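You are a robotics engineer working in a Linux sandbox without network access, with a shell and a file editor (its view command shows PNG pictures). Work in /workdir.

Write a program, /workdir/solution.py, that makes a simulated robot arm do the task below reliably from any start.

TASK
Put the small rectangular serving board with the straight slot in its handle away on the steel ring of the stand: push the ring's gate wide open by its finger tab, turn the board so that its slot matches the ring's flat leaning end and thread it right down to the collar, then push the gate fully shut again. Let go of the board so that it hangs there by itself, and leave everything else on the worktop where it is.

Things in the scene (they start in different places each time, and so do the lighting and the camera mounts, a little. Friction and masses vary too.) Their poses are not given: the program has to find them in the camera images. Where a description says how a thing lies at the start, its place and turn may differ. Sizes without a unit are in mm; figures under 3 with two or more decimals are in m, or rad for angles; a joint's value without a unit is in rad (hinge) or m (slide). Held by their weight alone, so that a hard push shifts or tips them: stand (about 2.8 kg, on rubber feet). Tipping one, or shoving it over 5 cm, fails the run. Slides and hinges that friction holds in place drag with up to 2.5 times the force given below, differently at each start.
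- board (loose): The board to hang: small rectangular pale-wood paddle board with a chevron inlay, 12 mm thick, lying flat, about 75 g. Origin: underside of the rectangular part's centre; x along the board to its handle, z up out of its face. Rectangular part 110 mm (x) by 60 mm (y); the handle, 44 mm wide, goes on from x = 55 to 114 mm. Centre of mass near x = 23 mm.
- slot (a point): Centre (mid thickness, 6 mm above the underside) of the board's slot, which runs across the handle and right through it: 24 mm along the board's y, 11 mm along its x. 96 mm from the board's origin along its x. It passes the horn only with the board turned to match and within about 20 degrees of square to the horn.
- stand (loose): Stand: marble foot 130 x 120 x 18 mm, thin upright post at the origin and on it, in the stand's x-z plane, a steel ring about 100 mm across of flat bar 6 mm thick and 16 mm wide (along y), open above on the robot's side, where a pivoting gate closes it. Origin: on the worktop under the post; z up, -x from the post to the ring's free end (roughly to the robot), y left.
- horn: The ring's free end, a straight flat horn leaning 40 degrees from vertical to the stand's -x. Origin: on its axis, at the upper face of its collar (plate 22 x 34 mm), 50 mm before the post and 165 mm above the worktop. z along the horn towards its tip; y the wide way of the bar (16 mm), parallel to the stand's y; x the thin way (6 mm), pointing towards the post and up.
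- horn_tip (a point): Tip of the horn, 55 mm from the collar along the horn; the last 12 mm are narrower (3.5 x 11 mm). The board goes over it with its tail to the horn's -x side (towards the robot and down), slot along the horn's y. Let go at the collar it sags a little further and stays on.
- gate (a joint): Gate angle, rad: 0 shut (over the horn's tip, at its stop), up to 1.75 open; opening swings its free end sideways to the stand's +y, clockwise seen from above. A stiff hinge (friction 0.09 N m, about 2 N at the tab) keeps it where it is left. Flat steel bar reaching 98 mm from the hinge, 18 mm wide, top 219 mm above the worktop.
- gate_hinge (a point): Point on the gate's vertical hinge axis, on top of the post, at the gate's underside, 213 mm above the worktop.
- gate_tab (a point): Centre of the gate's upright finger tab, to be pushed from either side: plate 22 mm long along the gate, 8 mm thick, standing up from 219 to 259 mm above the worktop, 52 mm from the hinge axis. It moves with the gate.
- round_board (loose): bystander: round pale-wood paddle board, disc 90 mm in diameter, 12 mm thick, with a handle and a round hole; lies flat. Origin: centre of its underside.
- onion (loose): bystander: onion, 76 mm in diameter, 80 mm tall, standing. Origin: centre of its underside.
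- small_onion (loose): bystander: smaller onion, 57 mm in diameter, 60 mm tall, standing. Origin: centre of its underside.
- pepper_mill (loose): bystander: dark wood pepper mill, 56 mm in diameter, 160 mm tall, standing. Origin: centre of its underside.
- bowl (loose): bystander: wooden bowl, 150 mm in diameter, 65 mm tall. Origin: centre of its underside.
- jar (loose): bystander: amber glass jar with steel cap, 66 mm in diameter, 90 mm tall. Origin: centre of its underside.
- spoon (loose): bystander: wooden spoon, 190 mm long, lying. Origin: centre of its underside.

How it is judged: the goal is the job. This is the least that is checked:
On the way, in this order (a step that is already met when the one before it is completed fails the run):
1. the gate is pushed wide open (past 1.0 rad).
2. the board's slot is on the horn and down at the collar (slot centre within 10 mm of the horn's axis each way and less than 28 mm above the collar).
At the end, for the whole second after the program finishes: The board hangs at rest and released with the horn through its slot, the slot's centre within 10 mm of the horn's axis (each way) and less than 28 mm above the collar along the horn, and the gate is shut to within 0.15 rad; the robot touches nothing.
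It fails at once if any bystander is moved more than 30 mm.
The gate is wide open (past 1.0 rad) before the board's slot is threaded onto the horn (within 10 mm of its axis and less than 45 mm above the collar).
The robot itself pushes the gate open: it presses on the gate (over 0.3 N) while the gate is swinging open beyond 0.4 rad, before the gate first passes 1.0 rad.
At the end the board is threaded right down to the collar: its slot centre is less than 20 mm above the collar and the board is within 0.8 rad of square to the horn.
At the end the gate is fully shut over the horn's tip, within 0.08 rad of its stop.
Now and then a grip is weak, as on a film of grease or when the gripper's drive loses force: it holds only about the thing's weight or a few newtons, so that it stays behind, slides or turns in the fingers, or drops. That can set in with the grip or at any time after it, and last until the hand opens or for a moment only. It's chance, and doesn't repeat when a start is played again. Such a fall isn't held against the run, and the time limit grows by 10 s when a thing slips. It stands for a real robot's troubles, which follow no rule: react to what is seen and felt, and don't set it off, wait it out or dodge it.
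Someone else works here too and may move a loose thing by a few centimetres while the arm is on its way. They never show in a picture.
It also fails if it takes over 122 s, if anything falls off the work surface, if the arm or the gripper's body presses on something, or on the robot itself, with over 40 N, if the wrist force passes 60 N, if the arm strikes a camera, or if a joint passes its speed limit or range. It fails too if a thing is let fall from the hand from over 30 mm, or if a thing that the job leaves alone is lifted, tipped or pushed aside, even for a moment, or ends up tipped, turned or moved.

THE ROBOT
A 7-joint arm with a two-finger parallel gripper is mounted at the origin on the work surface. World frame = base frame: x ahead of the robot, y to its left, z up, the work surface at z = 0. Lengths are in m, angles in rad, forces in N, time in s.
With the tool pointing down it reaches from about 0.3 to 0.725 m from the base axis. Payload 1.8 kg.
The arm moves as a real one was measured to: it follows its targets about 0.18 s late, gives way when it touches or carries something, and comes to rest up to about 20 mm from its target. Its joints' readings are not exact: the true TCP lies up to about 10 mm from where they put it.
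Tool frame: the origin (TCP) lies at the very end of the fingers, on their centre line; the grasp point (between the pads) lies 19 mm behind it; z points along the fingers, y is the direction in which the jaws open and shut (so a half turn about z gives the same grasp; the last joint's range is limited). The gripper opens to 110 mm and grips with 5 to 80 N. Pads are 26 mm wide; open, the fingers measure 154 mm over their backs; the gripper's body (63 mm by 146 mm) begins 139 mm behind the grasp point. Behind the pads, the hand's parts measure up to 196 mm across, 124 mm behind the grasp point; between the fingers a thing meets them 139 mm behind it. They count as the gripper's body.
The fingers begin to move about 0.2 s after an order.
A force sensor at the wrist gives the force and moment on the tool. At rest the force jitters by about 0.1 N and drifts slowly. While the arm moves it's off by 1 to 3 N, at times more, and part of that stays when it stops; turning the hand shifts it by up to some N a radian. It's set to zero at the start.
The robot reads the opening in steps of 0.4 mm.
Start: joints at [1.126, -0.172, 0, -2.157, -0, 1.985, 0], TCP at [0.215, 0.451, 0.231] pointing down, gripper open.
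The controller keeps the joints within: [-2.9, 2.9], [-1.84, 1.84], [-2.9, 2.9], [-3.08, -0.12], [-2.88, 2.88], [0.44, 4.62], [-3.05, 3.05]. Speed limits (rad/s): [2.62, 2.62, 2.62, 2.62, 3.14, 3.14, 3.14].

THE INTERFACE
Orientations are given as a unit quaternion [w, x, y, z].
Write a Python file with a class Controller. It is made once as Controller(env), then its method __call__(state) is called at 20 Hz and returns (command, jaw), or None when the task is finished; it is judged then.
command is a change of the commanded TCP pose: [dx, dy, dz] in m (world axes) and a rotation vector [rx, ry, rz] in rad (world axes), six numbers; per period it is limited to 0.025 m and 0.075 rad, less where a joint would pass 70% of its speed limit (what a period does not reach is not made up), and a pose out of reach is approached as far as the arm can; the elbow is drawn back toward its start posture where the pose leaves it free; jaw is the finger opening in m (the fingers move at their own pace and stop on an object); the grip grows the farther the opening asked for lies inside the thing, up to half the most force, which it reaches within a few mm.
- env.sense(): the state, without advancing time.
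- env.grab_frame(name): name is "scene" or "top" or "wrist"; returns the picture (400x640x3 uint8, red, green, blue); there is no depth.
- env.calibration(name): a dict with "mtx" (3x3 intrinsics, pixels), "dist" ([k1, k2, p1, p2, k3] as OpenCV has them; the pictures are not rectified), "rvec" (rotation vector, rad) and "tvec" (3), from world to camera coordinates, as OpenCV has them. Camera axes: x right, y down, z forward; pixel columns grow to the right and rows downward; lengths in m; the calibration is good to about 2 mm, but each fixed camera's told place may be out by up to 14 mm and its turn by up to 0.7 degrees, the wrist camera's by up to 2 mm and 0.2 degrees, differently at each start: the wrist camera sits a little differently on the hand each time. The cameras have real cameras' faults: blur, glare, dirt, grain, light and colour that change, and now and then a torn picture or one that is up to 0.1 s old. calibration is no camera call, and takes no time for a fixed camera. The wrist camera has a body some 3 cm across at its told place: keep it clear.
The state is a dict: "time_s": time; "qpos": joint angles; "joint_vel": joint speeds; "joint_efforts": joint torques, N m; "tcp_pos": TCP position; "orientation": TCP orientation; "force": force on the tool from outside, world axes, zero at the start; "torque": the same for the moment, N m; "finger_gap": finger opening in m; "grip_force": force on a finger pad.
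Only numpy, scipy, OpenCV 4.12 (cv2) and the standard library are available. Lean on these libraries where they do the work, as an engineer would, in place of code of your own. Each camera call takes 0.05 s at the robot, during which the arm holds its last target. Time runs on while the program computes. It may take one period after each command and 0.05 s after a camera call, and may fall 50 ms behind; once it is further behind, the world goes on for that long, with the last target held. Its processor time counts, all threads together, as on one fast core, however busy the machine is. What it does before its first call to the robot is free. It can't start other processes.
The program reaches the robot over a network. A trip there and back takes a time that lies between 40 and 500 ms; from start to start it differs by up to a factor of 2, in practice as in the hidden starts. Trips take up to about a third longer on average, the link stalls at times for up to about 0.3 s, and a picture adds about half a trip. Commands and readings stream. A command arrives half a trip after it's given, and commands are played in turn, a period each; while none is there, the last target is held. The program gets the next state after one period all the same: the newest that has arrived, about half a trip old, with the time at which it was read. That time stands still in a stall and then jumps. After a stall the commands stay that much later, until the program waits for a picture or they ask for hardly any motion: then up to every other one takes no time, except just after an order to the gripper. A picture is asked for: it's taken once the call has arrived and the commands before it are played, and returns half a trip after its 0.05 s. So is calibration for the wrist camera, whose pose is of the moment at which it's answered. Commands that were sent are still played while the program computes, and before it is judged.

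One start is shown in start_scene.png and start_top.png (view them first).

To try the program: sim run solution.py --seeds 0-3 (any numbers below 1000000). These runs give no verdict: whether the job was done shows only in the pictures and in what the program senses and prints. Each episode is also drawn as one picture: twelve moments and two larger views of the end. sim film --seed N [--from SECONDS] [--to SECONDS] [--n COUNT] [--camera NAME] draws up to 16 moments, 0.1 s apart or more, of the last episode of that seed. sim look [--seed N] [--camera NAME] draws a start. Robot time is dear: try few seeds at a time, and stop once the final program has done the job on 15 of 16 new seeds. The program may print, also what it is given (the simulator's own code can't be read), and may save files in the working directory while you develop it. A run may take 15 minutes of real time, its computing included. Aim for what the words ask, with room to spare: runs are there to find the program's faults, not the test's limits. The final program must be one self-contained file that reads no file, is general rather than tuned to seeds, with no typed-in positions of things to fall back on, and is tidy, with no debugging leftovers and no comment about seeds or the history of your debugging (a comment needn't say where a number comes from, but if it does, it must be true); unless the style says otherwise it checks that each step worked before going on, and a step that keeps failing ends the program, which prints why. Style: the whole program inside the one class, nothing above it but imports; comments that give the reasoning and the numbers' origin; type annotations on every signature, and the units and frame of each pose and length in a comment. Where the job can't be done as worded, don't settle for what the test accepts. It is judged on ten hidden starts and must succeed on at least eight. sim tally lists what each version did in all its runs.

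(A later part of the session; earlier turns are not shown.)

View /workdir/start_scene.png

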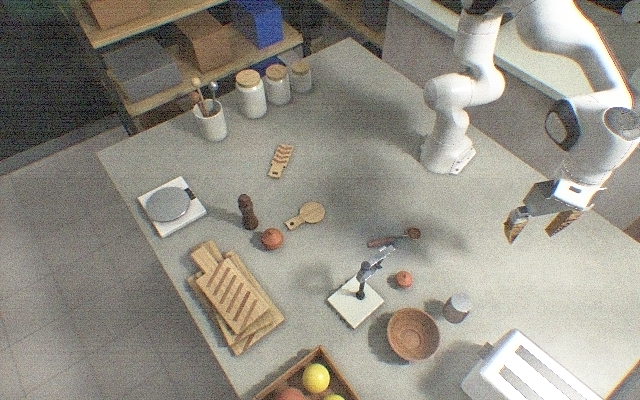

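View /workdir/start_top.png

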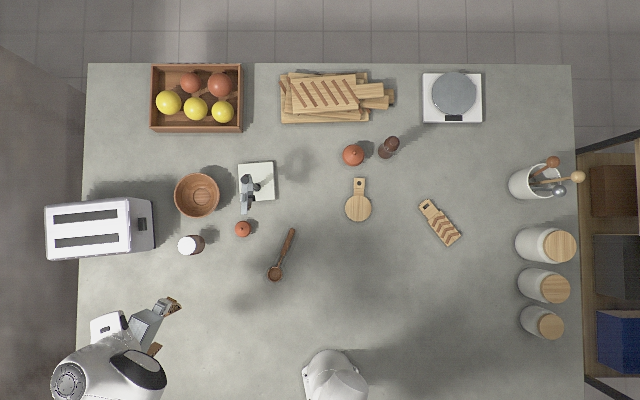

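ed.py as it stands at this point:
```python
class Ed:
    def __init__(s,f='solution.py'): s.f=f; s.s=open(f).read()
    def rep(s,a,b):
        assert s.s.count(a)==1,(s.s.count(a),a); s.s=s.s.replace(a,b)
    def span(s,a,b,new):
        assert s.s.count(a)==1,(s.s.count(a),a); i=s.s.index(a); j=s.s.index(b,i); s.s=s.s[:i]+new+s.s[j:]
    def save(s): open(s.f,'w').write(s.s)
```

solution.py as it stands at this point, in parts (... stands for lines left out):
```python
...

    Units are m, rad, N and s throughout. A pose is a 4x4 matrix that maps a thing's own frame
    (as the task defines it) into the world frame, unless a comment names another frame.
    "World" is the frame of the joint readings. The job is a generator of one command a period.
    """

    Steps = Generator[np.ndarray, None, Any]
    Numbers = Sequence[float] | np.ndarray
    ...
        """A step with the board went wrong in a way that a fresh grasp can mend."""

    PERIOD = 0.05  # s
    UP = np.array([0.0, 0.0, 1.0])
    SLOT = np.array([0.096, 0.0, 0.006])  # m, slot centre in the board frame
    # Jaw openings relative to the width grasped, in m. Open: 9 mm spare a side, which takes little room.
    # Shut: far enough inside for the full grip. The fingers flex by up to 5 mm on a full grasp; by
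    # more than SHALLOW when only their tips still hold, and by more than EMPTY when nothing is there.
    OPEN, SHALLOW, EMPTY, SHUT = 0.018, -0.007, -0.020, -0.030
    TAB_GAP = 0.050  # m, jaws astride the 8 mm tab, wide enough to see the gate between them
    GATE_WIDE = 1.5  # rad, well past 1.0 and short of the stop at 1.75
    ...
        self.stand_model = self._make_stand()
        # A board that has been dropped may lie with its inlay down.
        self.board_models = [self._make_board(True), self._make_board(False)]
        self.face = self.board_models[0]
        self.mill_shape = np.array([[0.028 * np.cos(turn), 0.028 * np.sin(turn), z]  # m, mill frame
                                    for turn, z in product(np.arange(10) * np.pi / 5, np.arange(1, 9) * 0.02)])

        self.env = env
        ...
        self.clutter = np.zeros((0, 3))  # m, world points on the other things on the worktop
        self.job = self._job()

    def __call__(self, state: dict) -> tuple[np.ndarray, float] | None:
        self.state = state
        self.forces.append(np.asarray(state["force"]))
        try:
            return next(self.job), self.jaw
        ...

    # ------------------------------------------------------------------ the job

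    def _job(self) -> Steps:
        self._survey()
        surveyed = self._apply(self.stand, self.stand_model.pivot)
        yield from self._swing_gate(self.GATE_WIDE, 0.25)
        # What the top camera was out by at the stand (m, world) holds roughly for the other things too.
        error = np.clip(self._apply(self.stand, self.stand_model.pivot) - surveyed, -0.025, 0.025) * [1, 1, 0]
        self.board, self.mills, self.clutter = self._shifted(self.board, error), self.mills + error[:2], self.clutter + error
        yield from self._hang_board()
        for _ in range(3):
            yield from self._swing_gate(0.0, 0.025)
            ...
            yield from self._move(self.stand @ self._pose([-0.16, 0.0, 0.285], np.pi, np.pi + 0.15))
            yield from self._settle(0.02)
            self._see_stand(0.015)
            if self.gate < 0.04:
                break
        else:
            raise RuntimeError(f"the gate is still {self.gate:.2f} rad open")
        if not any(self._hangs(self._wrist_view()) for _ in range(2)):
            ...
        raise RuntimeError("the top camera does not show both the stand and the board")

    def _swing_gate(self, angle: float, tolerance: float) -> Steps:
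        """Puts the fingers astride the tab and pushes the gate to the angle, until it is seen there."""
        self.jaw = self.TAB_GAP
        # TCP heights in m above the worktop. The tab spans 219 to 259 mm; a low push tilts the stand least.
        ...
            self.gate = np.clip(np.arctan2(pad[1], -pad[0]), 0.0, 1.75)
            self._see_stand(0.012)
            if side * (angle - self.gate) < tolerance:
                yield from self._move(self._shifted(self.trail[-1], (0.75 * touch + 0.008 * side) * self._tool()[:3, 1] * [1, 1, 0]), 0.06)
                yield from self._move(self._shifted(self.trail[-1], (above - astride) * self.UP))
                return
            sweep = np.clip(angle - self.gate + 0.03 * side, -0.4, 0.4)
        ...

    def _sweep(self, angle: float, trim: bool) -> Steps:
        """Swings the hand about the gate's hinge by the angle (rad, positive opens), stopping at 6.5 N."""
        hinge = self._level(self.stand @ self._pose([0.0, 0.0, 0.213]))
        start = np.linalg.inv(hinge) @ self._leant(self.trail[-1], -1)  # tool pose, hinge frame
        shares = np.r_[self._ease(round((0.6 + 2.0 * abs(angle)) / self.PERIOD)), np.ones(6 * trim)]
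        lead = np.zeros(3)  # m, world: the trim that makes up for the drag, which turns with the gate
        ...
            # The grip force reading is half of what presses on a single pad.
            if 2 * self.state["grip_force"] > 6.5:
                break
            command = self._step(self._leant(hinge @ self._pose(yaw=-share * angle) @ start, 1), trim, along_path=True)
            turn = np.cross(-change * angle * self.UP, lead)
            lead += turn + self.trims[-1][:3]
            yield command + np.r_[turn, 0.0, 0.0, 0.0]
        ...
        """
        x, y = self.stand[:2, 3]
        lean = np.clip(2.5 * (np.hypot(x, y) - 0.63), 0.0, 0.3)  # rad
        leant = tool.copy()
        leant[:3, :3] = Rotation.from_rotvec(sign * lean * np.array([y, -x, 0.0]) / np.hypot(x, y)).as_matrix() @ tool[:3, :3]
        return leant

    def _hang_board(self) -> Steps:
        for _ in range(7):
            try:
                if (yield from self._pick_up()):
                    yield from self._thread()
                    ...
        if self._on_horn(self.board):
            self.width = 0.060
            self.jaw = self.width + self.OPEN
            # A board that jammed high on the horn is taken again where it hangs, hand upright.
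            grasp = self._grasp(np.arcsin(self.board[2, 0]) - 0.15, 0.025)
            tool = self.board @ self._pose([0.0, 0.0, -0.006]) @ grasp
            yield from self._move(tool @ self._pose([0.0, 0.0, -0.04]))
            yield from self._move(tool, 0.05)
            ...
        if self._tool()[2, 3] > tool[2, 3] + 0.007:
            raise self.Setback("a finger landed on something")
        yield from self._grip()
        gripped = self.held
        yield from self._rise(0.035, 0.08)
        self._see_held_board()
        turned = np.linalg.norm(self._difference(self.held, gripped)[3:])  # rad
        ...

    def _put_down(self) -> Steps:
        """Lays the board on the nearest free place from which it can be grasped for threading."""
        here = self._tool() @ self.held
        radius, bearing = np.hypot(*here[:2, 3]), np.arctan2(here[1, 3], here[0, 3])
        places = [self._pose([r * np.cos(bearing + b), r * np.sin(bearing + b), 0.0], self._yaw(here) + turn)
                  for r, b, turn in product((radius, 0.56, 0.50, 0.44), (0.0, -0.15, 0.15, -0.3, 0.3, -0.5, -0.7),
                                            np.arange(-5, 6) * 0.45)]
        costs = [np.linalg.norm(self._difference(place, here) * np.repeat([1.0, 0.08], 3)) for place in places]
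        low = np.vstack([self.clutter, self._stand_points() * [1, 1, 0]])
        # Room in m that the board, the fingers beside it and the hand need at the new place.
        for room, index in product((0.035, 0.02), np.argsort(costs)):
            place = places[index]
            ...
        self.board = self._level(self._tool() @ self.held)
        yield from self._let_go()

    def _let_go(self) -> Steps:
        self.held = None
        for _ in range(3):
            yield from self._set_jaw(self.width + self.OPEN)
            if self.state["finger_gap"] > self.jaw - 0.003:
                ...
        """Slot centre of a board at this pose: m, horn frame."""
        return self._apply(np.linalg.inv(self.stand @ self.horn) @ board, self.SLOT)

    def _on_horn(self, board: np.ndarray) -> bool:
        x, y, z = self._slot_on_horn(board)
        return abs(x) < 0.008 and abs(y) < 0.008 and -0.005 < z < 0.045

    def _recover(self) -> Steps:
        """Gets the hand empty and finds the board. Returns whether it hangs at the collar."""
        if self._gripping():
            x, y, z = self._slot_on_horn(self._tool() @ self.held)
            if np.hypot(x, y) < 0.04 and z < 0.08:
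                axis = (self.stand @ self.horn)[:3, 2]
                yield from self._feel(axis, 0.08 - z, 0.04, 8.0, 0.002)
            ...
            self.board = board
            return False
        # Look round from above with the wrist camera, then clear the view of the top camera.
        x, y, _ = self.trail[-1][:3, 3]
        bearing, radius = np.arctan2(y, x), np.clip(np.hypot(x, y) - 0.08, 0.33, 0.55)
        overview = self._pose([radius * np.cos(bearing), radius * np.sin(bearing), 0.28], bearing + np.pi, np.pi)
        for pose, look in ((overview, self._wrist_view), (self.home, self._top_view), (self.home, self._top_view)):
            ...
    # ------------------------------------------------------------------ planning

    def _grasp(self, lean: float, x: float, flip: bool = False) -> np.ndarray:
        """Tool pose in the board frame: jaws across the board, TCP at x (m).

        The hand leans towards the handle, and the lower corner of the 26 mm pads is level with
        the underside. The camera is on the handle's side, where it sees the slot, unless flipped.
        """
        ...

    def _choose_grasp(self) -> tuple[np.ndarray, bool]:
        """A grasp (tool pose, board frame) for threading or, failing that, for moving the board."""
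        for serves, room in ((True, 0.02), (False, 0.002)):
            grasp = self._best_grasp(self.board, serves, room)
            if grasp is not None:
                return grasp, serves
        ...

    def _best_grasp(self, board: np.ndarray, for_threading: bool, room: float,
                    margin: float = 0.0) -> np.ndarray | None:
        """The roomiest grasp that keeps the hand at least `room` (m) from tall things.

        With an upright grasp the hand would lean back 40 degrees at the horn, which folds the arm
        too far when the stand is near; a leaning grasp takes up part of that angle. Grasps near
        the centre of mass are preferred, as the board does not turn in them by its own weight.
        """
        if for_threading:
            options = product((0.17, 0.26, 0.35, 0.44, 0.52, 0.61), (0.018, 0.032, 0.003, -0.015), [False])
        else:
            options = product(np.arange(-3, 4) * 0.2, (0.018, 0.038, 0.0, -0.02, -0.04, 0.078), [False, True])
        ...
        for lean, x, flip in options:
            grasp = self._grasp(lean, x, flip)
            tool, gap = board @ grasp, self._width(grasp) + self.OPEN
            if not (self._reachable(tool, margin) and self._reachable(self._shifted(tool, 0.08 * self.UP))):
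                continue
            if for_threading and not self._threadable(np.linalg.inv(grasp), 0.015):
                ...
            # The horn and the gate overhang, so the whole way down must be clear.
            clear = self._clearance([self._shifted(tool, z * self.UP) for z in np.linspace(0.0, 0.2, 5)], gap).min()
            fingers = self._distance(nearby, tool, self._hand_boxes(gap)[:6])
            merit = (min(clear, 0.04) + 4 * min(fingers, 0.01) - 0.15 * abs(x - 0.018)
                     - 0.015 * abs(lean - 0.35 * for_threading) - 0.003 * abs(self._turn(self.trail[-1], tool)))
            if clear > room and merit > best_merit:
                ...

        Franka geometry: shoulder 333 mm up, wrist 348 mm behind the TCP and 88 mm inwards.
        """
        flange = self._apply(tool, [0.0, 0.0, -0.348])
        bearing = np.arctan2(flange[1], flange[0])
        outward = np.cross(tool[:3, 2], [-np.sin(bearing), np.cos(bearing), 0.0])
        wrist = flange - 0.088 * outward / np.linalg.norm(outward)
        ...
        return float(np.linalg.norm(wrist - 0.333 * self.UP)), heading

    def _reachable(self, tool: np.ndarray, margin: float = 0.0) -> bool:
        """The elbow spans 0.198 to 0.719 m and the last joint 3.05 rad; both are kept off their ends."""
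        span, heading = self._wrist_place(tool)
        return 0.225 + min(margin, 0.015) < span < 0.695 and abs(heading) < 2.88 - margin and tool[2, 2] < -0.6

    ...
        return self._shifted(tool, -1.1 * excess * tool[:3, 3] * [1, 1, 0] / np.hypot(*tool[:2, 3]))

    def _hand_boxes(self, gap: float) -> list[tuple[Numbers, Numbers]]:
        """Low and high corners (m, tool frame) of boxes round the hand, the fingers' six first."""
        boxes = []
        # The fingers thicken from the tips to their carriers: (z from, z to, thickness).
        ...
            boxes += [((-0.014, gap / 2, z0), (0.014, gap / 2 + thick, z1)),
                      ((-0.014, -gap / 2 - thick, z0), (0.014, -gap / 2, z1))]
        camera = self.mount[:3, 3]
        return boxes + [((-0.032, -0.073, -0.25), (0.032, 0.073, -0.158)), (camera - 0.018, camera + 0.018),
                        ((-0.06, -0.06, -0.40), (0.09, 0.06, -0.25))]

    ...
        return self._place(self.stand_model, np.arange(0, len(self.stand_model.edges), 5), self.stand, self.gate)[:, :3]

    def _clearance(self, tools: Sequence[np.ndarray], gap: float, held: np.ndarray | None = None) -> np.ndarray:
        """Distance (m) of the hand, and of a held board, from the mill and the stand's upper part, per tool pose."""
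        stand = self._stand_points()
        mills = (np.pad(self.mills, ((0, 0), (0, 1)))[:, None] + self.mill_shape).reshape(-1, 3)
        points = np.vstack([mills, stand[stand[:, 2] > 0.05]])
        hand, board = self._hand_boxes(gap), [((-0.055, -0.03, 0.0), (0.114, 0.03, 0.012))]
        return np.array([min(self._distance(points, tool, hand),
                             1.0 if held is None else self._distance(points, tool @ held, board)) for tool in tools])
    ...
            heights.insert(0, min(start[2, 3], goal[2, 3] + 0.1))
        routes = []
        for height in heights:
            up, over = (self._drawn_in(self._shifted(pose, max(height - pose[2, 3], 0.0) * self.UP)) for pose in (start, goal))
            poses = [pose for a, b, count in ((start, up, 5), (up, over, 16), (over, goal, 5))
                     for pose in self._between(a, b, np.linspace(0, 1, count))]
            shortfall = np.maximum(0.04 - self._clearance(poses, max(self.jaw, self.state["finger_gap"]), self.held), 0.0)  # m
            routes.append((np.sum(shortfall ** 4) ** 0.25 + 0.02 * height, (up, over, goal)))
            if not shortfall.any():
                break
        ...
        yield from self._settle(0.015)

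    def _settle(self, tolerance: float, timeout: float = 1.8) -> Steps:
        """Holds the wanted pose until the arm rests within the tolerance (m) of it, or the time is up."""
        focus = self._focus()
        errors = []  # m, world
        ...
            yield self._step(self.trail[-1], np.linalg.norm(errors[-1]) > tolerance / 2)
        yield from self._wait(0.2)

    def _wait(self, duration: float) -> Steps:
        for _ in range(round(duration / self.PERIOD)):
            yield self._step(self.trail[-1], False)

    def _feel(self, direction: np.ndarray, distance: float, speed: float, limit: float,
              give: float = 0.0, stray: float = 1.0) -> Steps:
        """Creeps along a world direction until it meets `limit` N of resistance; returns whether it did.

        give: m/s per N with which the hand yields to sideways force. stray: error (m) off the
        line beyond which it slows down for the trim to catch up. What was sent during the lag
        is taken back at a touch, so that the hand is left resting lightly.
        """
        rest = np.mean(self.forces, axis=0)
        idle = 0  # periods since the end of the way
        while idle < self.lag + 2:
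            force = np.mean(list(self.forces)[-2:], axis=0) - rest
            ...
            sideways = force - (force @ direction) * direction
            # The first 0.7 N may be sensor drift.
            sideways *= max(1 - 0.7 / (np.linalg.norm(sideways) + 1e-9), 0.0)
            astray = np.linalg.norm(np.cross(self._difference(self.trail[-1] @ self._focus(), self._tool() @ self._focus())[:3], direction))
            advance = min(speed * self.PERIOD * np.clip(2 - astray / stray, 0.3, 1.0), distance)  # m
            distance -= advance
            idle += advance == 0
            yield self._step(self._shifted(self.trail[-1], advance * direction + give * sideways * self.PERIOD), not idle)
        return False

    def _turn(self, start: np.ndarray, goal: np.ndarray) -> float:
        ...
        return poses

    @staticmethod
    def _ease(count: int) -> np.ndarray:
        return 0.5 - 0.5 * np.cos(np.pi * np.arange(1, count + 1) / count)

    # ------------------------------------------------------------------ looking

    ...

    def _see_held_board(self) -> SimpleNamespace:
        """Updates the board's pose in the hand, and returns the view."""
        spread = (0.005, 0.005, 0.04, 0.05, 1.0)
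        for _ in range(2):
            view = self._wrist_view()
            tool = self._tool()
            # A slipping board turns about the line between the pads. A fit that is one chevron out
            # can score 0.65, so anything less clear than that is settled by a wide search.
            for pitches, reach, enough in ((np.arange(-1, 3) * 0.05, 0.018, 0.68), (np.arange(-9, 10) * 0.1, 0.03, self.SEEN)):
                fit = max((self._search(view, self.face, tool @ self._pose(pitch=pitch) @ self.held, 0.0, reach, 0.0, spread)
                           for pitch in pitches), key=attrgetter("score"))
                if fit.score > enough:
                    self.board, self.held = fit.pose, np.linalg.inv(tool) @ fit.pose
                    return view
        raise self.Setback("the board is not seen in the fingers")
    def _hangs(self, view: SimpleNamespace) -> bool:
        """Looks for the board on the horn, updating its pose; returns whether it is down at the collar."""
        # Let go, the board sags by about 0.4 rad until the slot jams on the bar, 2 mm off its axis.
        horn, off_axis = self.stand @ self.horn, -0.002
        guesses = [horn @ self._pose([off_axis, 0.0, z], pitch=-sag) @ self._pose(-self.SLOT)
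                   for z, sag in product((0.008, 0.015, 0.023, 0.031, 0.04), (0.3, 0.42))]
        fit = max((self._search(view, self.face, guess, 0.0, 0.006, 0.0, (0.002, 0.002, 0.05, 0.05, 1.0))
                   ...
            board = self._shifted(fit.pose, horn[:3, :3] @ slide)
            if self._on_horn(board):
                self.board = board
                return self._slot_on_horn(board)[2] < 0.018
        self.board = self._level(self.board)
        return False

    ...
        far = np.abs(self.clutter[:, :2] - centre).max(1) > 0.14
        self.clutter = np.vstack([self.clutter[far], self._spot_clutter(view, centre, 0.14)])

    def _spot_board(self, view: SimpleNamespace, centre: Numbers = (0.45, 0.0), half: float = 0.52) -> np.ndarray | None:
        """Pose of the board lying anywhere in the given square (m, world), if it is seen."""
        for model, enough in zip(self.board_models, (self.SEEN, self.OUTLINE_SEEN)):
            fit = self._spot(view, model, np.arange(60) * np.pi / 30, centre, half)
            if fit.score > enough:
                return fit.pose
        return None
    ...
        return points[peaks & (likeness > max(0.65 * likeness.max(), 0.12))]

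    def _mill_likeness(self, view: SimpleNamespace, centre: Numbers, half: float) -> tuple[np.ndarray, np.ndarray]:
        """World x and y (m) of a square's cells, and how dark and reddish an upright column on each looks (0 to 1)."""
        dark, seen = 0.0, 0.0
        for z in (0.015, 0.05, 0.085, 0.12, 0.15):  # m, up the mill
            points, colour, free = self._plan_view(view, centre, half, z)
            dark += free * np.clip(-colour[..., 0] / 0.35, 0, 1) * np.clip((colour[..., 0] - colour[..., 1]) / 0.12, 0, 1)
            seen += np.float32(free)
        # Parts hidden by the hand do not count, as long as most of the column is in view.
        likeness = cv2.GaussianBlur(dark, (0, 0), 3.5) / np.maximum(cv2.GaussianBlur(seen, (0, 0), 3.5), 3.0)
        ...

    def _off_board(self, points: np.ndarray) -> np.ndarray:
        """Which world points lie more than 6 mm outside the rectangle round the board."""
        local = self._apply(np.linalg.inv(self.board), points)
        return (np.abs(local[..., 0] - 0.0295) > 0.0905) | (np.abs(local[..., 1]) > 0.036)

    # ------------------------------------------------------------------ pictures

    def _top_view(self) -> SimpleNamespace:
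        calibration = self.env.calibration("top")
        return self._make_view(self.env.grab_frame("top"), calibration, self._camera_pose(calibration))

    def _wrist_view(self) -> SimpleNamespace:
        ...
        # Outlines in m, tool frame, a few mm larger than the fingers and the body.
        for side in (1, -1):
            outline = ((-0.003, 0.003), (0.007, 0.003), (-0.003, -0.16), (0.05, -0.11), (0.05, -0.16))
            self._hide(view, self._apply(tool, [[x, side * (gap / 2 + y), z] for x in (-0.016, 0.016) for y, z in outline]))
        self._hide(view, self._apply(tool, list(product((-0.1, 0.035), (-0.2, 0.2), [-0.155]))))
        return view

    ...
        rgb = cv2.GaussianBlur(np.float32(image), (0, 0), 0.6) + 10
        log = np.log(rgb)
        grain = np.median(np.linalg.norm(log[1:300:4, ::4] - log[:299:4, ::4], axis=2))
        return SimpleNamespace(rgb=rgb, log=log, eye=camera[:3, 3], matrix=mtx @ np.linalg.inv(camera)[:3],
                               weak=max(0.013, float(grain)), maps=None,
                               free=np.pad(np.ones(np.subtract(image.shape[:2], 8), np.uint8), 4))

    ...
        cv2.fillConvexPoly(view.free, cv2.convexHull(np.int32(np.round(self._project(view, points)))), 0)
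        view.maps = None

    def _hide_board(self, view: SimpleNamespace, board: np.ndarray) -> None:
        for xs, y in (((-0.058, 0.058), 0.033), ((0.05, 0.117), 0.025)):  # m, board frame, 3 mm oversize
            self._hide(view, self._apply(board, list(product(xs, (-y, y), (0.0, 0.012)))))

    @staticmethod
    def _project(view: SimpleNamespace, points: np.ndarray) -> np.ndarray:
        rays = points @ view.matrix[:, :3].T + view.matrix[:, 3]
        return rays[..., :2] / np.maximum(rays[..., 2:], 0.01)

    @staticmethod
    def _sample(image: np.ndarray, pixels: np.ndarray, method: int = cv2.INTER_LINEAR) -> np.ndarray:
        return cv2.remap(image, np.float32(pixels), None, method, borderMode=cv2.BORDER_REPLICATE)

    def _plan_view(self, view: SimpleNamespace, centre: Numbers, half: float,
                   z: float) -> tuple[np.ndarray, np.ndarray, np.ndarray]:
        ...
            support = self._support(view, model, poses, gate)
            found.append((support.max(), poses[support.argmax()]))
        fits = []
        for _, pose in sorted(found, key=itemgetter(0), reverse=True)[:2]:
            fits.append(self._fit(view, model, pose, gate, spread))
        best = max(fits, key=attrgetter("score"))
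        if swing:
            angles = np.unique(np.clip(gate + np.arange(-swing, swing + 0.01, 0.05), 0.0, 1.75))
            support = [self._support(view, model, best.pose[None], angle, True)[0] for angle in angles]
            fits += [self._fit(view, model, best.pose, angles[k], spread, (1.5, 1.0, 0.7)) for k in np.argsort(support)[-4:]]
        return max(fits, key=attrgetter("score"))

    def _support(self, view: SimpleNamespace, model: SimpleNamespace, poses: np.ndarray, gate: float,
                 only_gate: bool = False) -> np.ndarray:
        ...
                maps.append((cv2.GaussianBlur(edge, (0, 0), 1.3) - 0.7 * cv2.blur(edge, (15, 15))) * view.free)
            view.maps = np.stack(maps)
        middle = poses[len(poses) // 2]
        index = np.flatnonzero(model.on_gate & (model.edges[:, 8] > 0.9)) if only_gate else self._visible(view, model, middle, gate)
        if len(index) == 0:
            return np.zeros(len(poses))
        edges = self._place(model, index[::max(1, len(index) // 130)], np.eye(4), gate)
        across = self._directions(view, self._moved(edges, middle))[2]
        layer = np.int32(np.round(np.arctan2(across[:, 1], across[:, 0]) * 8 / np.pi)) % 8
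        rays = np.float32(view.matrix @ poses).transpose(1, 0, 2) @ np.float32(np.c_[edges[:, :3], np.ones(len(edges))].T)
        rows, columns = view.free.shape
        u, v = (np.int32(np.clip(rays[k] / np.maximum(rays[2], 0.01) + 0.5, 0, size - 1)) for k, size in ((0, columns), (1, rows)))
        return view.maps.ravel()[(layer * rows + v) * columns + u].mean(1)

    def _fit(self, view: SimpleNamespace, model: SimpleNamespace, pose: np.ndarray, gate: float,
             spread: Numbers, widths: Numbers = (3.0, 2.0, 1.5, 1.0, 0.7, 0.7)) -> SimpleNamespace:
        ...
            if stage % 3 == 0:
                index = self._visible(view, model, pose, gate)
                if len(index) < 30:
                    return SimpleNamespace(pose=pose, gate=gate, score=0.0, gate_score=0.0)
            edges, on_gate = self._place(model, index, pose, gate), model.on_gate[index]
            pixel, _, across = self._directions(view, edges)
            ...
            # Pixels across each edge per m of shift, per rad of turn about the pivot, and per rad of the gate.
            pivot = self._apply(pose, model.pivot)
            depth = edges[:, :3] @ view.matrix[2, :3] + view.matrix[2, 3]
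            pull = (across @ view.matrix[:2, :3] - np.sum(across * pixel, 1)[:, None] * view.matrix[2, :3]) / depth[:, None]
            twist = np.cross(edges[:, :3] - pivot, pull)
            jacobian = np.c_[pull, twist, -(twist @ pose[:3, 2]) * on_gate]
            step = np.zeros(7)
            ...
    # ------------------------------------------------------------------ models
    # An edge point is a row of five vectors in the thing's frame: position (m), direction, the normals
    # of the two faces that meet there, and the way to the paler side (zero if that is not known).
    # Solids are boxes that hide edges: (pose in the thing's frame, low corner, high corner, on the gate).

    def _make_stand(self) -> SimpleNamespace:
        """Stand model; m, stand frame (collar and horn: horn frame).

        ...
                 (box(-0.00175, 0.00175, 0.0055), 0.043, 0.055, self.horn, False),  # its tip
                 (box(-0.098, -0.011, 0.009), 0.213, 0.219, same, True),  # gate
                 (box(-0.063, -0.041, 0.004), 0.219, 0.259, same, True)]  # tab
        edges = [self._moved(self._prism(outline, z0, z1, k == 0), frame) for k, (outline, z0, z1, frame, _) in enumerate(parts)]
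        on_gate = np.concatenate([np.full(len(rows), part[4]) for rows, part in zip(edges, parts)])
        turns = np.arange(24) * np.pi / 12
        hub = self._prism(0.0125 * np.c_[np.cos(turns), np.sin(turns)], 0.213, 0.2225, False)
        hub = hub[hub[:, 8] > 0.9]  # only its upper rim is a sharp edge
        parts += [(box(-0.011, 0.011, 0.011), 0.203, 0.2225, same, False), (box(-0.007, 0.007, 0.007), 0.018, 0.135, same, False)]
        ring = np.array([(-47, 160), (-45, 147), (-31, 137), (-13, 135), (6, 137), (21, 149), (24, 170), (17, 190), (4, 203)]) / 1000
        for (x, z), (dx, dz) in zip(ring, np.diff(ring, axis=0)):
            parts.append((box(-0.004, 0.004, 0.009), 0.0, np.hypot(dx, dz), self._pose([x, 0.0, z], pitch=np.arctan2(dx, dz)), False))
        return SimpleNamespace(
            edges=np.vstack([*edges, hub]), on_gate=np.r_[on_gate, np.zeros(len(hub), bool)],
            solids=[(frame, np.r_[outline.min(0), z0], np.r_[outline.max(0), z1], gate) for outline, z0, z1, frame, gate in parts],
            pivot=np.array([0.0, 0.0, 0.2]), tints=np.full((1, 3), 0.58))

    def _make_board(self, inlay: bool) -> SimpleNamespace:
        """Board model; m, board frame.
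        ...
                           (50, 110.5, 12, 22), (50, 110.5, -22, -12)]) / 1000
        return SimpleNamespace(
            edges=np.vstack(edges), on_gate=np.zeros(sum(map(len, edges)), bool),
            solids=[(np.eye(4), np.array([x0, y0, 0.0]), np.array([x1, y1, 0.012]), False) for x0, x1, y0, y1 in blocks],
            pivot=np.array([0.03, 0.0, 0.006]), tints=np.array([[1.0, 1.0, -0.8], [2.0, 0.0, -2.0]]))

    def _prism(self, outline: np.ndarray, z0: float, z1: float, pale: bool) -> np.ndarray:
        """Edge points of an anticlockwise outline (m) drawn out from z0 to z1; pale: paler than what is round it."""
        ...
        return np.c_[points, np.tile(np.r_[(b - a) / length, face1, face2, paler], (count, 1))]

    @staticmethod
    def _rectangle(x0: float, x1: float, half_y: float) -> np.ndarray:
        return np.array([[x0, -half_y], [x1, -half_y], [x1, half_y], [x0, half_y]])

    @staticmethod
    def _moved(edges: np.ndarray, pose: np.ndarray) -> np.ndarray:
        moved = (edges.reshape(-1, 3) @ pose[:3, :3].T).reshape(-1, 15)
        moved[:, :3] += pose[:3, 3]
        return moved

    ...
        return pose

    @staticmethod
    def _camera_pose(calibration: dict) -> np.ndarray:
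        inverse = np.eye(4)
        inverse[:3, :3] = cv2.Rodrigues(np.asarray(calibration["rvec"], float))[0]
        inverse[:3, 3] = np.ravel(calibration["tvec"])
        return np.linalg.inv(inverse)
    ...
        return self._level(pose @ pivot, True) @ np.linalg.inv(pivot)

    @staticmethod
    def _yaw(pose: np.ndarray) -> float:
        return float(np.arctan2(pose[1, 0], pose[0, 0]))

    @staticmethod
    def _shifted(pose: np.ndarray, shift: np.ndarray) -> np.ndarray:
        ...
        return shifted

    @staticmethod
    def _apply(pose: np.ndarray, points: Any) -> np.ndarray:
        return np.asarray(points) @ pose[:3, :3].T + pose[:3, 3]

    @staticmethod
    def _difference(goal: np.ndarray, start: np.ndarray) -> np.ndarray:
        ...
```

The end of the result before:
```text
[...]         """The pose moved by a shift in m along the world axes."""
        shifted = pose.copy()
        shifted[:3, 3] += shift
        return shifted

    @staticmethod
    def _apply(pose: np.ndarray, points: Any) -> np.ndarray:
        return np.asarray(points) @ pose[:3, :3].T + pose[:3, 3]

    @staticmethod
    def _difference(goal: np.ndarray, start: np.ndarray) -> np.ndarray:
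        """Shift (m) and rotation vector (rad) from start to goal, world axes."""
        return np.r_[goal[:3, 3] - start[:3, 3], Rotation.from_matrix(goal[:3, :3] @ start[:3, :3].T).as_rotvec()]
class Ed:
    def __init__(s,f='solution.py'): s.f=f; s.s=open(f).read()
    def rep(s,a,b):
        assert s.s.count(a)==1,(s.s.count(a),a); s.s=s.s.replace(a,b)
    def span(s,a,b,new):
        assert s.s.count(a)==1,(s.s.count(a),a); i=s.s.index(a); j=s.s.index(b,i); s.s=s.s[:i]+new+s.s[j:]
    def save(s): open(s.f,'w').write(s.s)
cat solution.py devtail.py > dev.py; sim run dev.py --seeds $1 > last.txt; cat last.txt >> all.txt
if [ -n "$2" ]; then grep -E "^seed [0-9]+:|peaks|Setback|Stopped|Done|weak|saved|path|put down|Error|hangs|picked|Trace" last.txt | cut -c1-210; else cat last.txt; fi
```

```bash
cd /workdir && cp solution.py solution_pre_tidy.py && cat > e_tidy.py <<'EOF'
from ed import Ed
e=Ed()
e.rep('''    "World" is the frame of the joint readings. The job is a generator of one command a period.
''','''    "World" is the frame of the joint readings. The job is a generator of one command a period.
    Sizes are the task's unless said otherwise; gains, speeds and thresholds were set by trial.
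''')
e.rep('''    UP = np.array([0.0, 0.0, 1.0])
''','''    UP = np.array([0.0, 0.0, 1.0])  # world axes
''')
e.rep('''    # Jaw openings relative to the width grasped, in m. Open: 9 mm spare a side, which takes little room.
    # Shut: far enough inside for the full grip. The fingers flex by up to 5 mm on a full grasp; by
    # more than SHALLOW when only their tips still hold, and by more than EMPTY when nothing is there.
''','''    # Jaw openings relative to the width grasped, in m. OPEN leaves 9 mm spare a side, which takes little
    # room, and SHUT is far enough inside for the full grip. On a sound grasp the reading lies up to 5 mm
    # inside the width; it passes SHALLOW when only the tips still hold, and EMPTY when nothing is there.
''')
e.rep('''        self.mill_shape = np.array([[0.028 * np.cos(turn), 0.028 * np.sin(turn), z]  # m, mill frame
''','''        # Points on the 56 x 160 mm pepper mill, the only bystander tall enough to meet the hand: m, mill frame.
        self.mill_shape = np.array([[0.028 * np.cos(turn), 0.028 * np.sin(turn), z]
''')
e.rep('''        self.face = self.board_models[0]
''','''        self.face = self.board_models[0]
''')
e.rep('''    def __call__(self, state: dict) -> tuple[np.ndarray, float] | None:
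''','''    def __call__(self, state: dict) -> tuple[np.ndarray, float] | None:
        """The next change of the tool pose (m and rad, world axes) and jaw opening (m), or None at the end."""
''')
e.rep('''    def _job(self) -> Steps:
        self._survey()
        surveyed = self._apply(self.stand, self.stand_model.pivot)
''','''    def _job(self) -> Steps:
        """The whole task. A step that keeps failing raises RuntimeError with the reason."""
        self._survey()
        surveyed = self._apply(self.stand, self.stand_model.pivot)  # m, world
''')
e.rep('''        self.board, self.mills, self.clutter = self._shifted(self.board, error), self.mills + error[:2], self.clutter + error
''','''        self.board = self._shifted(self.board, error)
        self.mills, self.clutter = self.mills + error[:2], self.clutter + error
''')
e.rep('''            if self.gate < 0.04:
                break
''','''            if self.gate < 0.04:  # rad, half of what the task allows
                break
''')
e.rep('''"""Puts the fingers astride the tab and pushes the gate to the angle, until it is seen there."""''',
'''"""Puts the fingers astride the tab and pushes until the gate is seen within `tolerance` of the angle (rad)."""''')
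e.rep('''                yield from self._move(self._shifted(self.trail[-1], (0.75 * touch + 0.008 * side) * self._tool()[:3, 1] * [1, 1, 0]), 0.06)
''','''                # The pad comes off the tab sideways first, so that it cannot drag the gate as it rises.
                aside = (0.75 * touch + 0.008 * side) * self._tool()[:3, 1] * [1, 1, 0]  # m, world
                yield from self._move(self._shifted(self.trail[-1], aside), 0.06)
''')
e.rep('''        hinge = self._level(self.stand @ self._pose([0.0, 0.0, 0.213]))
''','''        hinge = self._level(self.stand @ self._pose([0.0, 0.0, 0.213]))  # pose on the hinge's axis
''')
e.rep('''            command = self._step(self._leant(hinge @ self._pose(yaw=-share * angle) @ start, 1), trim, along_path=True)
''','''            tool = self._leant(hinge @ self._pose(yaw=-share * angle) @ start, 1)
            command = self._step(tool, trim, along_path=True)
''')
e.rep('''        leant = tool.copy()
        leant[:3, :3] = Rotation.from_rotvec(sign * lean * np.array([y, -x, 0.0]) / np.hypot(x, y)).as_matrix() @ tool[:3, :3]
''','''        axis = np.array([y, -x, 0.0]) / np.hypot(x, y)
        leant = tool.copy()
        leant[:3, :3] = Rotation.from_rotvec(sign * lean * axis).as_matrix() @ tool[:3, :3]
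''')
e.rep('''    def _hang_board(self) -> Steps:
''','''    def _hang_board(self) -> Steps:
        """Grasps, threads and lets go of the board, starting afresh after a setback, until it hangs."""
''')
e.rep('''            # A board that jammed high on the horn is taken again where it hangs, hand upright.
            grasp = self._grasp(np.arcsin(self.board[2, 0]) - 0.15, 0.025)
''','''            # A board that jammed high on the horn is taken again where it hangs, with the hand nearly
            # upright and 6 mm deeper than the worktop allows, from 40 mm back along the fingers.
            grasp = self._grasp(np.arcsin(self.board[2, 0]) - 0.15, 0.025)
''')
e.rep('''        gripped = self.held
''','''        gripped = self.held  # board pose, tool frame
''')
e.rep('''        here = self._tool() @ self.held
''','''        here = self._tool() @ self.held
        # Candidate poses at radii (m) and bearings (rad) round the base; 1 rad of turning costs as much as 80 mm.
''')
e.rep('''        low = np.vstack([self.clutter, self._stand_points() * [1, 1, 0]])
''','''        low = np.vstack([self.clutter, self._stand_points() * [1, 1, 0]])  # m, world
''')
e.rep('''    def _let_go(self) -> Steps:
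''','''    def _let_go(self) -> Steps:
        """Opens the jaws and lifts them 60 mm, clear of the board."""
''')
e.rep('''    def _on_horn(self, board: np.ndarray) -> bool:
        x, y, z = self._slot_on_horn(board)
''','''    def _on_horn(self, board: np.ndarray) -> bool:
        """Whether the horn passes through the slot of a board at this pose."""
        x, y, z = self._slot_on_horn(board)  # m, horn frame
''')
e.rep('''            x, y, z = self._slot_on_horn(self._tool() @ self.held)
            if np.hypot''','''            # A board on or near the horn is first drawn back along it, to 25 mm beyond the tip.
            x, y, z = self._slot_on_horn(self._tool() @ self.held)  # m, horn frame
            if np.hypot''')
e.rep('''        x, y, _ = self.trail[-1][:3, 3]
''','''        x, y, _ = self.trail[-1][:3, 3]  # m, world
''')
e.rep('''        """Tool pose in the board frame: jaws across the board, TCP at x (m).

        The hand leans towards the handle, and''','''        """Tool pose in the board frame: jaws across the board, TCP at x (m).

        The hand leans (rad) towards the handle, and''')
e.rep('''        The hand leans (rad) towards the handle, and the lower corner of the 26 mm pads is level with
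        the underside.''','''        The hand leans (rad) towards the handle, and the lower corner of the 26 mm pads is level with
        the underside.''')
e.rep('''        for serves, room in ((True, 0.02), (False, 0.002)):
''','''        for serves, room in ((True, 0.02), (False, 0.002)):  # room in m
''')
e.rep('''        """The roomiest grasp that keeps the hand at least `room` (m) from tall things.

''','''        """The roomiest grasp (tool pose, board frame) that keeps the hand `room` (m) from tall things.

        margin: rad to spare in the last joint.
''')
e.rep('''        if for_threading:
            options''','''        # Leans (rad), places along the board (m, board x) and flips, as _grasp takes them.
        if for_threading:
            options''')
e.rep('''            if not (self._reachable(tool, margin) and''','''            if not (self._reachable(tool, margin) and''')
e.rep('''            merit = (min(clear''','''            # Room counts up to 40 mm round the hand and 10 mm round the fingers; the rest breaks ties.
            merit = (min(clear''')
e.rep('''        """The elbow spans 0.198 to 0.719 m and the last joint 3.05 rad; both are kept off their ends."""
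''','''        """Whether the arm can take the tool pose, with the hand pointing mostly down.

        The elbow spans 0.198 to 0.719 m and the last joint 3.05 rad; both are kept off their ends.
        A margin adds to that: in rad for the last joint and, up to 0.015, in m for the folded elbow.
        """
''')
e.rep('''        flange = self._apply(tool, [0.0, 0.0, -0.348])
''','''        flange = self._apply(tool, [0.0, 0.0, -0.348])  # m, world
''')
e.rep('''        """Low and high corners (m, tool frame) of boxes round the hand, the fingers' six first."""''',
'''        """Low and high corners (m, tool frame) of boxes round the hand open by `gap` (m), the fingers' six first."""''')
e.rep('''        return boxes + [((-0.032''','''        # The gripper's body, the camera and the arm's last link.
        return boxes + [((-0.032''')
e.rep('''        """Distance (m) of the hand, and of a held board, from the mill and the stand's upper part, per tool pose."""
''','''        """Distance (m) of the hand, and of a held board, from the mill and the stand's upper part, per tool pose.

        gap: jaw opening in m. held: board pose in the tool frame.
        """
''')
e.rep('''            up, over = (self._drawn_in(self._shifted(pose, max(height - pose[2, 3], 0.0) * self.UP)) for pose in (start, goal))
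''','''            up, over = (self._drawn_in(self._shifted(pose, max(height - pose[2, 3], 0.0) * self.UP))
                        for pose in (start, goal))
''')
e.rep('''            shortfall = np.maximum(0.04 - self._clearance(poses, max(self.jaw, self.state["finger_gap"]), self.held), 0.0)  # m
''','''            clear = self._clearance(poses, max(self.jaw, self.state["finger_gap"]), self.held)  # m
            shortfall = np.maximum(0.04 - clear, 0.0)
''')
e.rep('''        """Holds the wanted pose until the arm rests within the tolerance (m) of it, or the time is up."""''',
'''        """Holds the wanted pose until the arm rests within the tolerance (m) of it, or the time (s) is up."""''')
e.rep('''    def _wait(self, duration: float) -> Steps:
''','''    def _wait(self, duration: float) -> Steps:
        """Holds the last target, untrimmed, for the duration (s)."""
''')
e.rep('''        """Creeps along a world direction until it meets `limit` N of resistance; returns whether it did.

        give: m/s per N with which the hand yields to sideways force. stray: error (m) off the
        line beyond which it slows down for the trim to catch up. What was sent during the lag
        is taken back at a touch, so that the hand is left resting lightly.
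        """
        rest = np.mean(self.forces, axis=0)
''','''        """Creeps along a world direction until it meets `limit` N of resistance; returns whether it did.

        distance: m, at most. speed: m/s. give: m/s per N with which the hand yields to sideways force.
        stray: error (m) off the line beyond which it slows down for the trim to catch up.
        What was sent during the lag is taken back at a touch, so that the hand is left resting lightly.
        """
        rest = np.mean(self.forces, axis=0)  # N, world axes
''')
e.rep('''            astray = np.linalg.norm(np.cross(self._difference(self.trail[-1] @ self._focus(), self._tool() @ self._focus())[:3], direction))
''','''            error = self._difference(self.trail[-1] @ self._focus(), self._tool() @ self._focus())[:3]  # m, world
            astray = np.linalg.norm(np.cross(error, direction))
''')
e.rep('''            yield self._step(self._shifted(self.trail[-1], advance * direction + give * sideways * self.PERIOD), not idle)
''','''            shift = advance * direction + give * sideways * self.PERIOD  # m, world
            yield self._step(self._shifted(self.trail[-1], shift), not idle)
''')
e.rep('''    def _ease(count: int) -> np.ndarray:
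''','''    def _ease(count: int) -> np.ndarray:
        """Shares of a way, up to 1, that start and end at zero speed."""
''')
e.rep('''        spread = (0.005, 0.005, 0.04, 0.05, 1.0)
''','''        spread = (0.005, 0.005, 0.04, 0.05, 1.0)  # m and rad, as _fit takes them
        # Turns about the line between the pads (rad), reach (m) and the score that is enough. A fit that
        # is one chevron out can score 0.65, so anything less clear than that is settled by a wide search.
        searches = ((np.arange(-1, 3) * 0.05, 0.018, 0.68), (np.arange(-9, 10) * 0.1, 0.03, self.SEEN))
''')
e.span('''            # A slipping board turns about the line''','''                if fit.score > enough:
                    self.board, self.held''','''            for pitches, reach, enough in searches:
                guesses = [tool @ self._pose(pitch=pitch) @ self.held for pitch in pitches]
                fit = max((self._search(view, self.face, guess, 0.0, reach, 0.0, spread) for guess in guesses),
                          key=attrgetter("score"))
''')
e.rep('''        horn, off_axis = self.stand @ self.horn, -0.002
''','''        horn, off_axis = self.stand @ self.horn, -0.002  # horn pose; m, horn x
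''')
e.rep('''                return self._slot_on_horn(board)[2] < 0.018
''','''                return self._slot_on_horn(board)[2] < 0.018  # m, inside the task's 20 mm
''')
e.rep('''    def _spot_board(self, view: SimpleNamespace, centre: Numbers = (0.45, 0.0), half: float = 0.52) -> np.ndarray | None:
''','''    def _spot_board(self, view: SimpleNamespace, centre: Numbers = (0.45, 0.0),
                    half: float = 0.52) -> np.ndarray | None:
''')
e.rep('''        """World x and y (m) of a square's cells, and how dark and reddish an upright column on each looks (0 to 1)."""''',
'''        """World x and y (m) of a square's cells, and how dark and reddish (0 to 1) a column on each looks."""''')
e.rep('''            dark += free * np.clip(-colour[..., 0] / 0.35, 0, 1) * np.clip((colour[..., 0] - colour[..., 1]) / 0.12, 0, 1)
''','''            red, green = colour[..., 0], colour[..., 1]
            dark += free * np.clip(-red / 0.35, 0, 1) * np.clip((red - green) / 0.12, 0, 1)
''')
e.rep('''        local = self._apply(np.linalg.inv(self.board), points)
        return (np''','''        local = self._apply(np.linalg.inv(self.board), points)  # m, board frame
        return (np''')
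e.rep('''    def _top_view(self) -> SimpleNamespace:
''','''    def _top_view(self) -> SimpleNamespace:
        """A picture from the top camera."""
''')
e.rep('''            self._hide(view, self._apply(tool, [[x, side * (gap / 2 + y), z] for x in (-0.016, 0.016) for y, z in outline]))
''','''            finger = [[x, side * (gap / 2 + y), z] for x in (-0.016, 0.016) for y, z in outline]
            self._hide(view, self._apply(tool, finger))
''')
e.rep('''    def _hide_board(self, view: SimpleNamespace, board: np.ndarray) -> None:
''','''    def _hide_board(self, view: SimpleNamespace, board: np.ndarray) -> None:
        """Masks out a board at this pose."""
''')
e.rep('''    def _project(view: SimpleNamespace, points: np.ndarray) -> np.ndarray:
''','''    def _project(view: SimpleNamespace, points: np.ndarray) -> np.ndarray:
        """Pixels (column, row) of world points (m)."""
''')
e.rep('''method: int = cv2.INTER_LINEAR) -> np.ndarray:
''','''method: int = cv2.INTER_LINEAR) -> np.ndarray:
        """The image's values at a two-dimensional array of pixels (column, row)."""
''')
e.rep('''            fits += [self._fit(view, model, best.pose, angles[k], spread, (1.5, 1.0, 0.7)) for k in np.argsort(support)[-4:]]
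''','''            fits += [self._fit(view, model, best.pose, angles[k], spread, (1.5, 1.0, 0.7))
                     for k in np.argsort(support)[-4:]]
''')
e.rep('''        fits = []
        for _, pose in sorted(found, key=itemgetter(0), reverse=True)[:2]:
            fits.append(self._fit(view, model, pose, gate, spread))
''','''        found.sort(key=itemgetter(0), reverse=True)
        fits = [self._fit(view, model, pose, gate, spread) for _, pose in found[:2]]
''')
e.rep('''        index = np.flatnonzero(model.on_gate & (model.edges[:, 8] > 0.9)) if only_gate else self._visible(view, model, middle, gate)
''','''        if only_gate:
            index = np.flatnonzero(model.on_gate & (model.edges[:, 8] > 0.9))
        else:
            index = self._visible(view, model, middle, gate)
''')
e.rep('''        rays = np.float32(view.matrix @ poses).transpose(1, 0, 2) @ np.float32(np.c_[edges[:, :3], np.ones(len(edges))].T)
''','''        points = np.float32(np.c_[edges[:, :3], np.ones(len(edges))].T)
        rays = np.float32(view.matrix @ poses).transpose(1, 0, 2) @ points
''')
e.rep('''        u, v = (np.int32(np.clip(rays[k] / np.maximum(rays[2], 0.01) + 0.5, 0, size - 1)) for k, size in ((0, columns), (1, rows)))
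''','''        u, v = (np.int32(np.clip(rays[k] / np.maximum(rays[2], 0.01) + 0.5, 0, size - 1))
                for k, size in enumerate((columns, rows)))
''')
e.rep('''            pull = (across @ view.matrix[:2, :3] - np.sum(across * pixel, 1)[:, None] * view.matrix[2, :3]) / depth[:, None]
''','''            pull = across @ view.matrix[:2, :3] - np.sum(across * pixel, 1)[:, None] * view.matrix[2, :3]
            pull /= depth[:, None]
''')
e.rep('''        edges = [self._moved(self._prism(outline, z0, z1, k == 0), frame) for k, (outline, z0, z1, frame, _) in enumerate(parts)]
''','''        edges = [self._moved(self._prism(outline, z0, z1, k == 0), frame)
                 for k, (outline, z0, z1, frame, _) in enumerate(parts)]
''')
e.span('''        parts += [(box(-0.011, 0.011, 0.011)''','''        return SimpleNamespace(
            edges=np.vstack([*edges, hub])''','''        # The hub, the post and the ring are rounded, so they only hide edges and give none.
        parts += [(box(-0.011, 0.011, 0.011), 0.203, 0.2225, same, False),
                  (box(-0.007, 0.007, 0.007), 0.018, 0.135, same, False)]
        ring = np.array([(-47, 160), (-45, 147), (-31, 137), (-13, 135), (6, 137), (21, 149), (24, 170),
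                         (17, 190), (4, 203)]) / 1000  # x and z
        for (x, z), (dx, dz) in zip(ring, np.diff(ring, axis=0)):
            frame = self._pose([x, 0.0, z], pitch=np.arctan2(dx, dz))
            parts.append((box(-0.004, 0.004, 0.009), 0.0, np.hypot(dx, dz), frame, False))
''')
e.rep('''            solids=[(frame, np.r_[outline.min(0), z0], np.r_[outline.max(0), z1], gate) for outline, z0, z1, frame, gate in parts],
''','''            solids=[(frame, np.r_[outline.min(0), z0], np.r_[outline.max(0), z1], gate)
                    for outline, z0, z1, frame, gate in parts],
''')
e.rep('''            solids=[(np.eye(4), np.array([x0, y0, 0.0]), np.array([x1, y1, 0.012]), False) for x0, x1, y0, y1 in blocks],
''','''            solids=[(np.eye(4), np.array([x0, y0, 0.0]), np.array([x1, y1, 0.012]), False)
                    for x0, x1, y0, y1 in blocks],
''')
e.rep('''    def _rectangle(x0: float, x1: float, half_y: float) -> np.ndarray:
''','''    def _rectangle(x0: float, x1: float, half_y: float) -> np.ndarray:
        """Anticlockwise corners (m) of a rectangle that is symmetric about the x axis."""
''')
e.rep('''    def _moved(edges: np.ndarray, pose: np.ndarray) -> np.ndarray:
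''','''    def _moved(edges: np.ndarray, pose: np.ndarray) -> np.ndarray:
        """Edge points mapped from a thing's frame into the frame that its pose is given in."""
''')
e.rep('''    def _camera_pose(calibration: dict) -> np.ndarray:
''','''    def _camera_pose(calibration: dict) -> np.ndarray:
        """The camera's pose; the calibration gives its inverse."""
''')
e.rep('''    def _yaw(pose: np.ndarray) -> float:
''','''    def _yaw(pose: np.ndarray) -> float:
        """Heading (rad) of the pose's x axis, seen from above."""
''')
e.rep('''    def _apply(pose: np.ndarray, points: Any) -> np.ndarray:
''','''    def _apply(pose: np.ndarray, points: Any) -> np.ndarray:
        """Points (m) mapped from a thing's frame into the frame that its pose is given in."""
''')
e.rep('''    # Solids are boxes that hide edges: (pose in the thing's frame, low corner, high corner, on the gate).
''','''    # Solids are boxes that hide edges: (pose in the thing's frame, low corner, high corner, on the gate).
    # The pivot (m, thing's frame) is the point about which a fit turns the model.
''')
e.save()
EOF
python3 e_tidy.py && awk 'length>120{print FILENAME":"NR": "length}' solution.py; python3 -c "
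import ast,re
s=open('solution.py').read();t=ast.parse(s)
print([type(n).__name__ for n in t.body])
c=t.body[-1]
for f in ast.walk(c):
    if isinstance(f,ast.FunctionDef):
        if f.returns is None or any(a.annotation is None and a.arg!='self' for a in f.args.args): print('ann',f.name)
        if not ast.get_docstring(f): print('doc',f.name)
        if len(re.findall(r'\b'+f.name+r'\b',s))<2: print('unused',f.name)
"; python3 -m pyflakes solution.py 2>&1 | head; cat devtail.py | head -120
```

```text
['ImportFrom', 'ImportFrom', 'ImportFrom', 'ImportFrom', 'ImportFrom', 'ImportFrom', 'Import', 'Import', 'ImportFrom', 'ClassDef']
doc __init__
unused __init__
unused __call__


import pickle, time, os, traceback
_Base=Controller
class Controller(_Base):
    def __init__(s, env):
        np.set_printoptions(precision=4,suppress=True,linewidth=220)
        s.rec=[]; s.log=[]; s.lastfit=[]
        super().__init__(env); print('lag',s.lag)
    def P(s,*a): print(f"{s.state['time_s']:.1f}",*a)
    def __call__(s,st):
        try: r=super().__call__(st)
        except Exception: print(traceback.format_exc()); r=None
        s.log.append((st,s.trail[-1],None if r is None else r[0],s.jaw))
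        if r is None or (st['time_s']>118 and not hasattr(s,'dumped')):
            s.dumped=1
            name=f"{s.tag}"; pickle.dump((s.log,s.rec,s.wrist,s.mount),open(f'/workdir/d/r_{name}.pkl','wb')); print('saved',name,'maxq7',max(abs(l[0]['qpos'][6]) for l in s.log).round(2),'q4',min(l[0]['qpos'][3] for l in s.log).round(2),max(l[0]['qpos'][3] for l in s.log).round(2))
        return r
    def _make_view(s,image,cal,cam):
        v=_Base._make_view(image,cal,cam); v.rec=dict(im=image,cal=cal,cam=cam,st=s.state,fits=[],held=s.held,stand=s.stand,gate=s.gate,board=s.board); s.rec.append(v.rec); return v
    def _survey(s):
        s.tag=f"{time.time()%100000:.1f}"; super()._survey(); s.tag=f"{s.stand[0,3]*1000:.0f}_{s.board[0,3]*1000:.0f}"
        s.P('survey stand',s.stand[:2,3],round(s._yaw(s.stand),2),round(s.gate,2),'board',s.board[:2,3],round(s._yaw(s.board),2),'mills',s.mills.ravel())
    def _search(s,v,m,*a):
        f=super()._search(v,m,*a); k='S' if m is s.stand_model else 'B' if m is s.board_models[0] else 'P'
        v.rec['fits'].append((k,f,v.free.copy() if k=='S' else None,a)); s.lastfit.append((k,f)); return f
    def sc(s):
        o=' '.join(f"{k}{max(f.score for kk,f in s.lastfit if kk==k):.2f}x{sum(kk==k for kk,f in s.lastfit)}" for k in 'SBP' if any(kk==k for kk,f in s.lastfit)); s.lastfit=[]; return o
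    def eul(s,T): return Rotation.from_matrix(T[:3,:3]).as_euler('ZYX').round(3)
    def _see_stand(s,r):
        s.lastfit=[]
        try: super()._see_stand(r)
        finally: s.P('stand',s.sc(),'tip',(s._apply(s.stand@s.horn,[0,0,.055])*1000).round(1),s.eul(s.stand),'gate',round(s.gate,3),*(('slot',(s._slot_on_horn(s.board)*1000).round(1),'inhand',(s._apply(s.held,s.SLOT)*1000).round(1),s.eul(s.held)) if s.held is not None else ()))
    def _see_lying_board(s):
        s.lastfit=[]
        try: return super()._see_lying_board()
        finally: s.P('lying',s.sc(),(s.board[:3,3]*1000).round(1),s.eul(s.board))
    def _hangs(s,v):
        s.lastfit=[]; r=super()._hangs(v); s.P('hangs',r,s.sc(),(s._slot_on_horn(s.board)*1000).round(1),s.eul(np.linalg.inv(s.stand@s.horn)@s.board)); return r
    def _choose_grasp(s):
        g,k=super()._choose_grasp(); s.P('grasp',k,'x',g[0,3],'lean',round(np.arcsin(-g[0,2]),2),'flip',g[0,0]<0,'clear',round(s._clearance([s._shifted(s.board@g,z*s.UP) for z in np.linspace(0,.2,9)],s._width(g)+.018).min(),3),'tips',round(s._distance(s.clutter,s.board@g,s._hand_boxes(s._width(g)+.018)[:6]),3),np.round(s._wrist_place(s.board@g),2)); return g,k
    def _feel(s,d,*a,**k):
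        n=len(s.log); t=s.state['time_s']; e=s._difference(s.trail[-1],s._tool())
        r=yield from super()._feel(d,*a,**k); F=np.array([l[0]['force'] for l in s.log[n:]]); F-=F[0]
        if k.get('stray',1)<.002:
            sl=np.array([s._slot_on_horn(np.block([[Rotation.from_quat(l[0]['orientation'],scalar_first=True).as_matrix(),l[0]['tcp_pos'][:,None]],[0,0,0,1]])@s.held) for l in s.log[n:]])*1000
            s.P('  path',*[sl[np.argmin(abs(sl[:,2]-z))].round(1) for z in (80,70,61,49,30)],'Fside',np.linalg.norm(F[sl[:,2]>14],axis=1).max(initial=0).round(1))
        s.P('feel',r,f'from {t:.1f} err0',(e[:3]*1000).round(1),'tcp',(s._tool()[:3,3]*1000).round(1),'Fmax',np.linalg.norm(F,axis=1).max().round(1),'Fend',F[-1].round(1)); return r
    def _pick_up(s):
        r=yield from super()._pick_up(); s.P('picked',r,s.sc(),'gap',round(s.state['finger_gap'],4),'grip',round(s.state['grip_force'],1),(s._apply(s.held,s.SLOT)*1000).round(1),s.eul(s.held)); return r
    def _put_down(s):
        yield from super()._put_down(); s.P('put down',s.board[:3,3],s._yaw(s.board))
    def _update_obstacles(s,v):
        super()._update_obstacles(v); s.P('mills',s.mills.ravel())
    def _sweep(s,a,t):
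        n=len(s.log); yield from super()._sweep(a,t)
        L=s.log[n:]; p=np.array([s._apply(np.linalg.inv(s.stand),l[0]['tcp_pos']) for l in L]); r=np.sqrt(np.maximum(p[:,0]**2+p[:,1]**2-.021**2,0))*1000
        s.P('  sweep',round(a,2),'radius',r[8:].min().round(),r[8:].max().round(),r[-1].round(),'z',(p[:,2].min()*1000).round(),'pad N',round(2*max(l[0]['grip_force'] for l in L),1),round(2*L[-1][0]['grip_force'],1))
```

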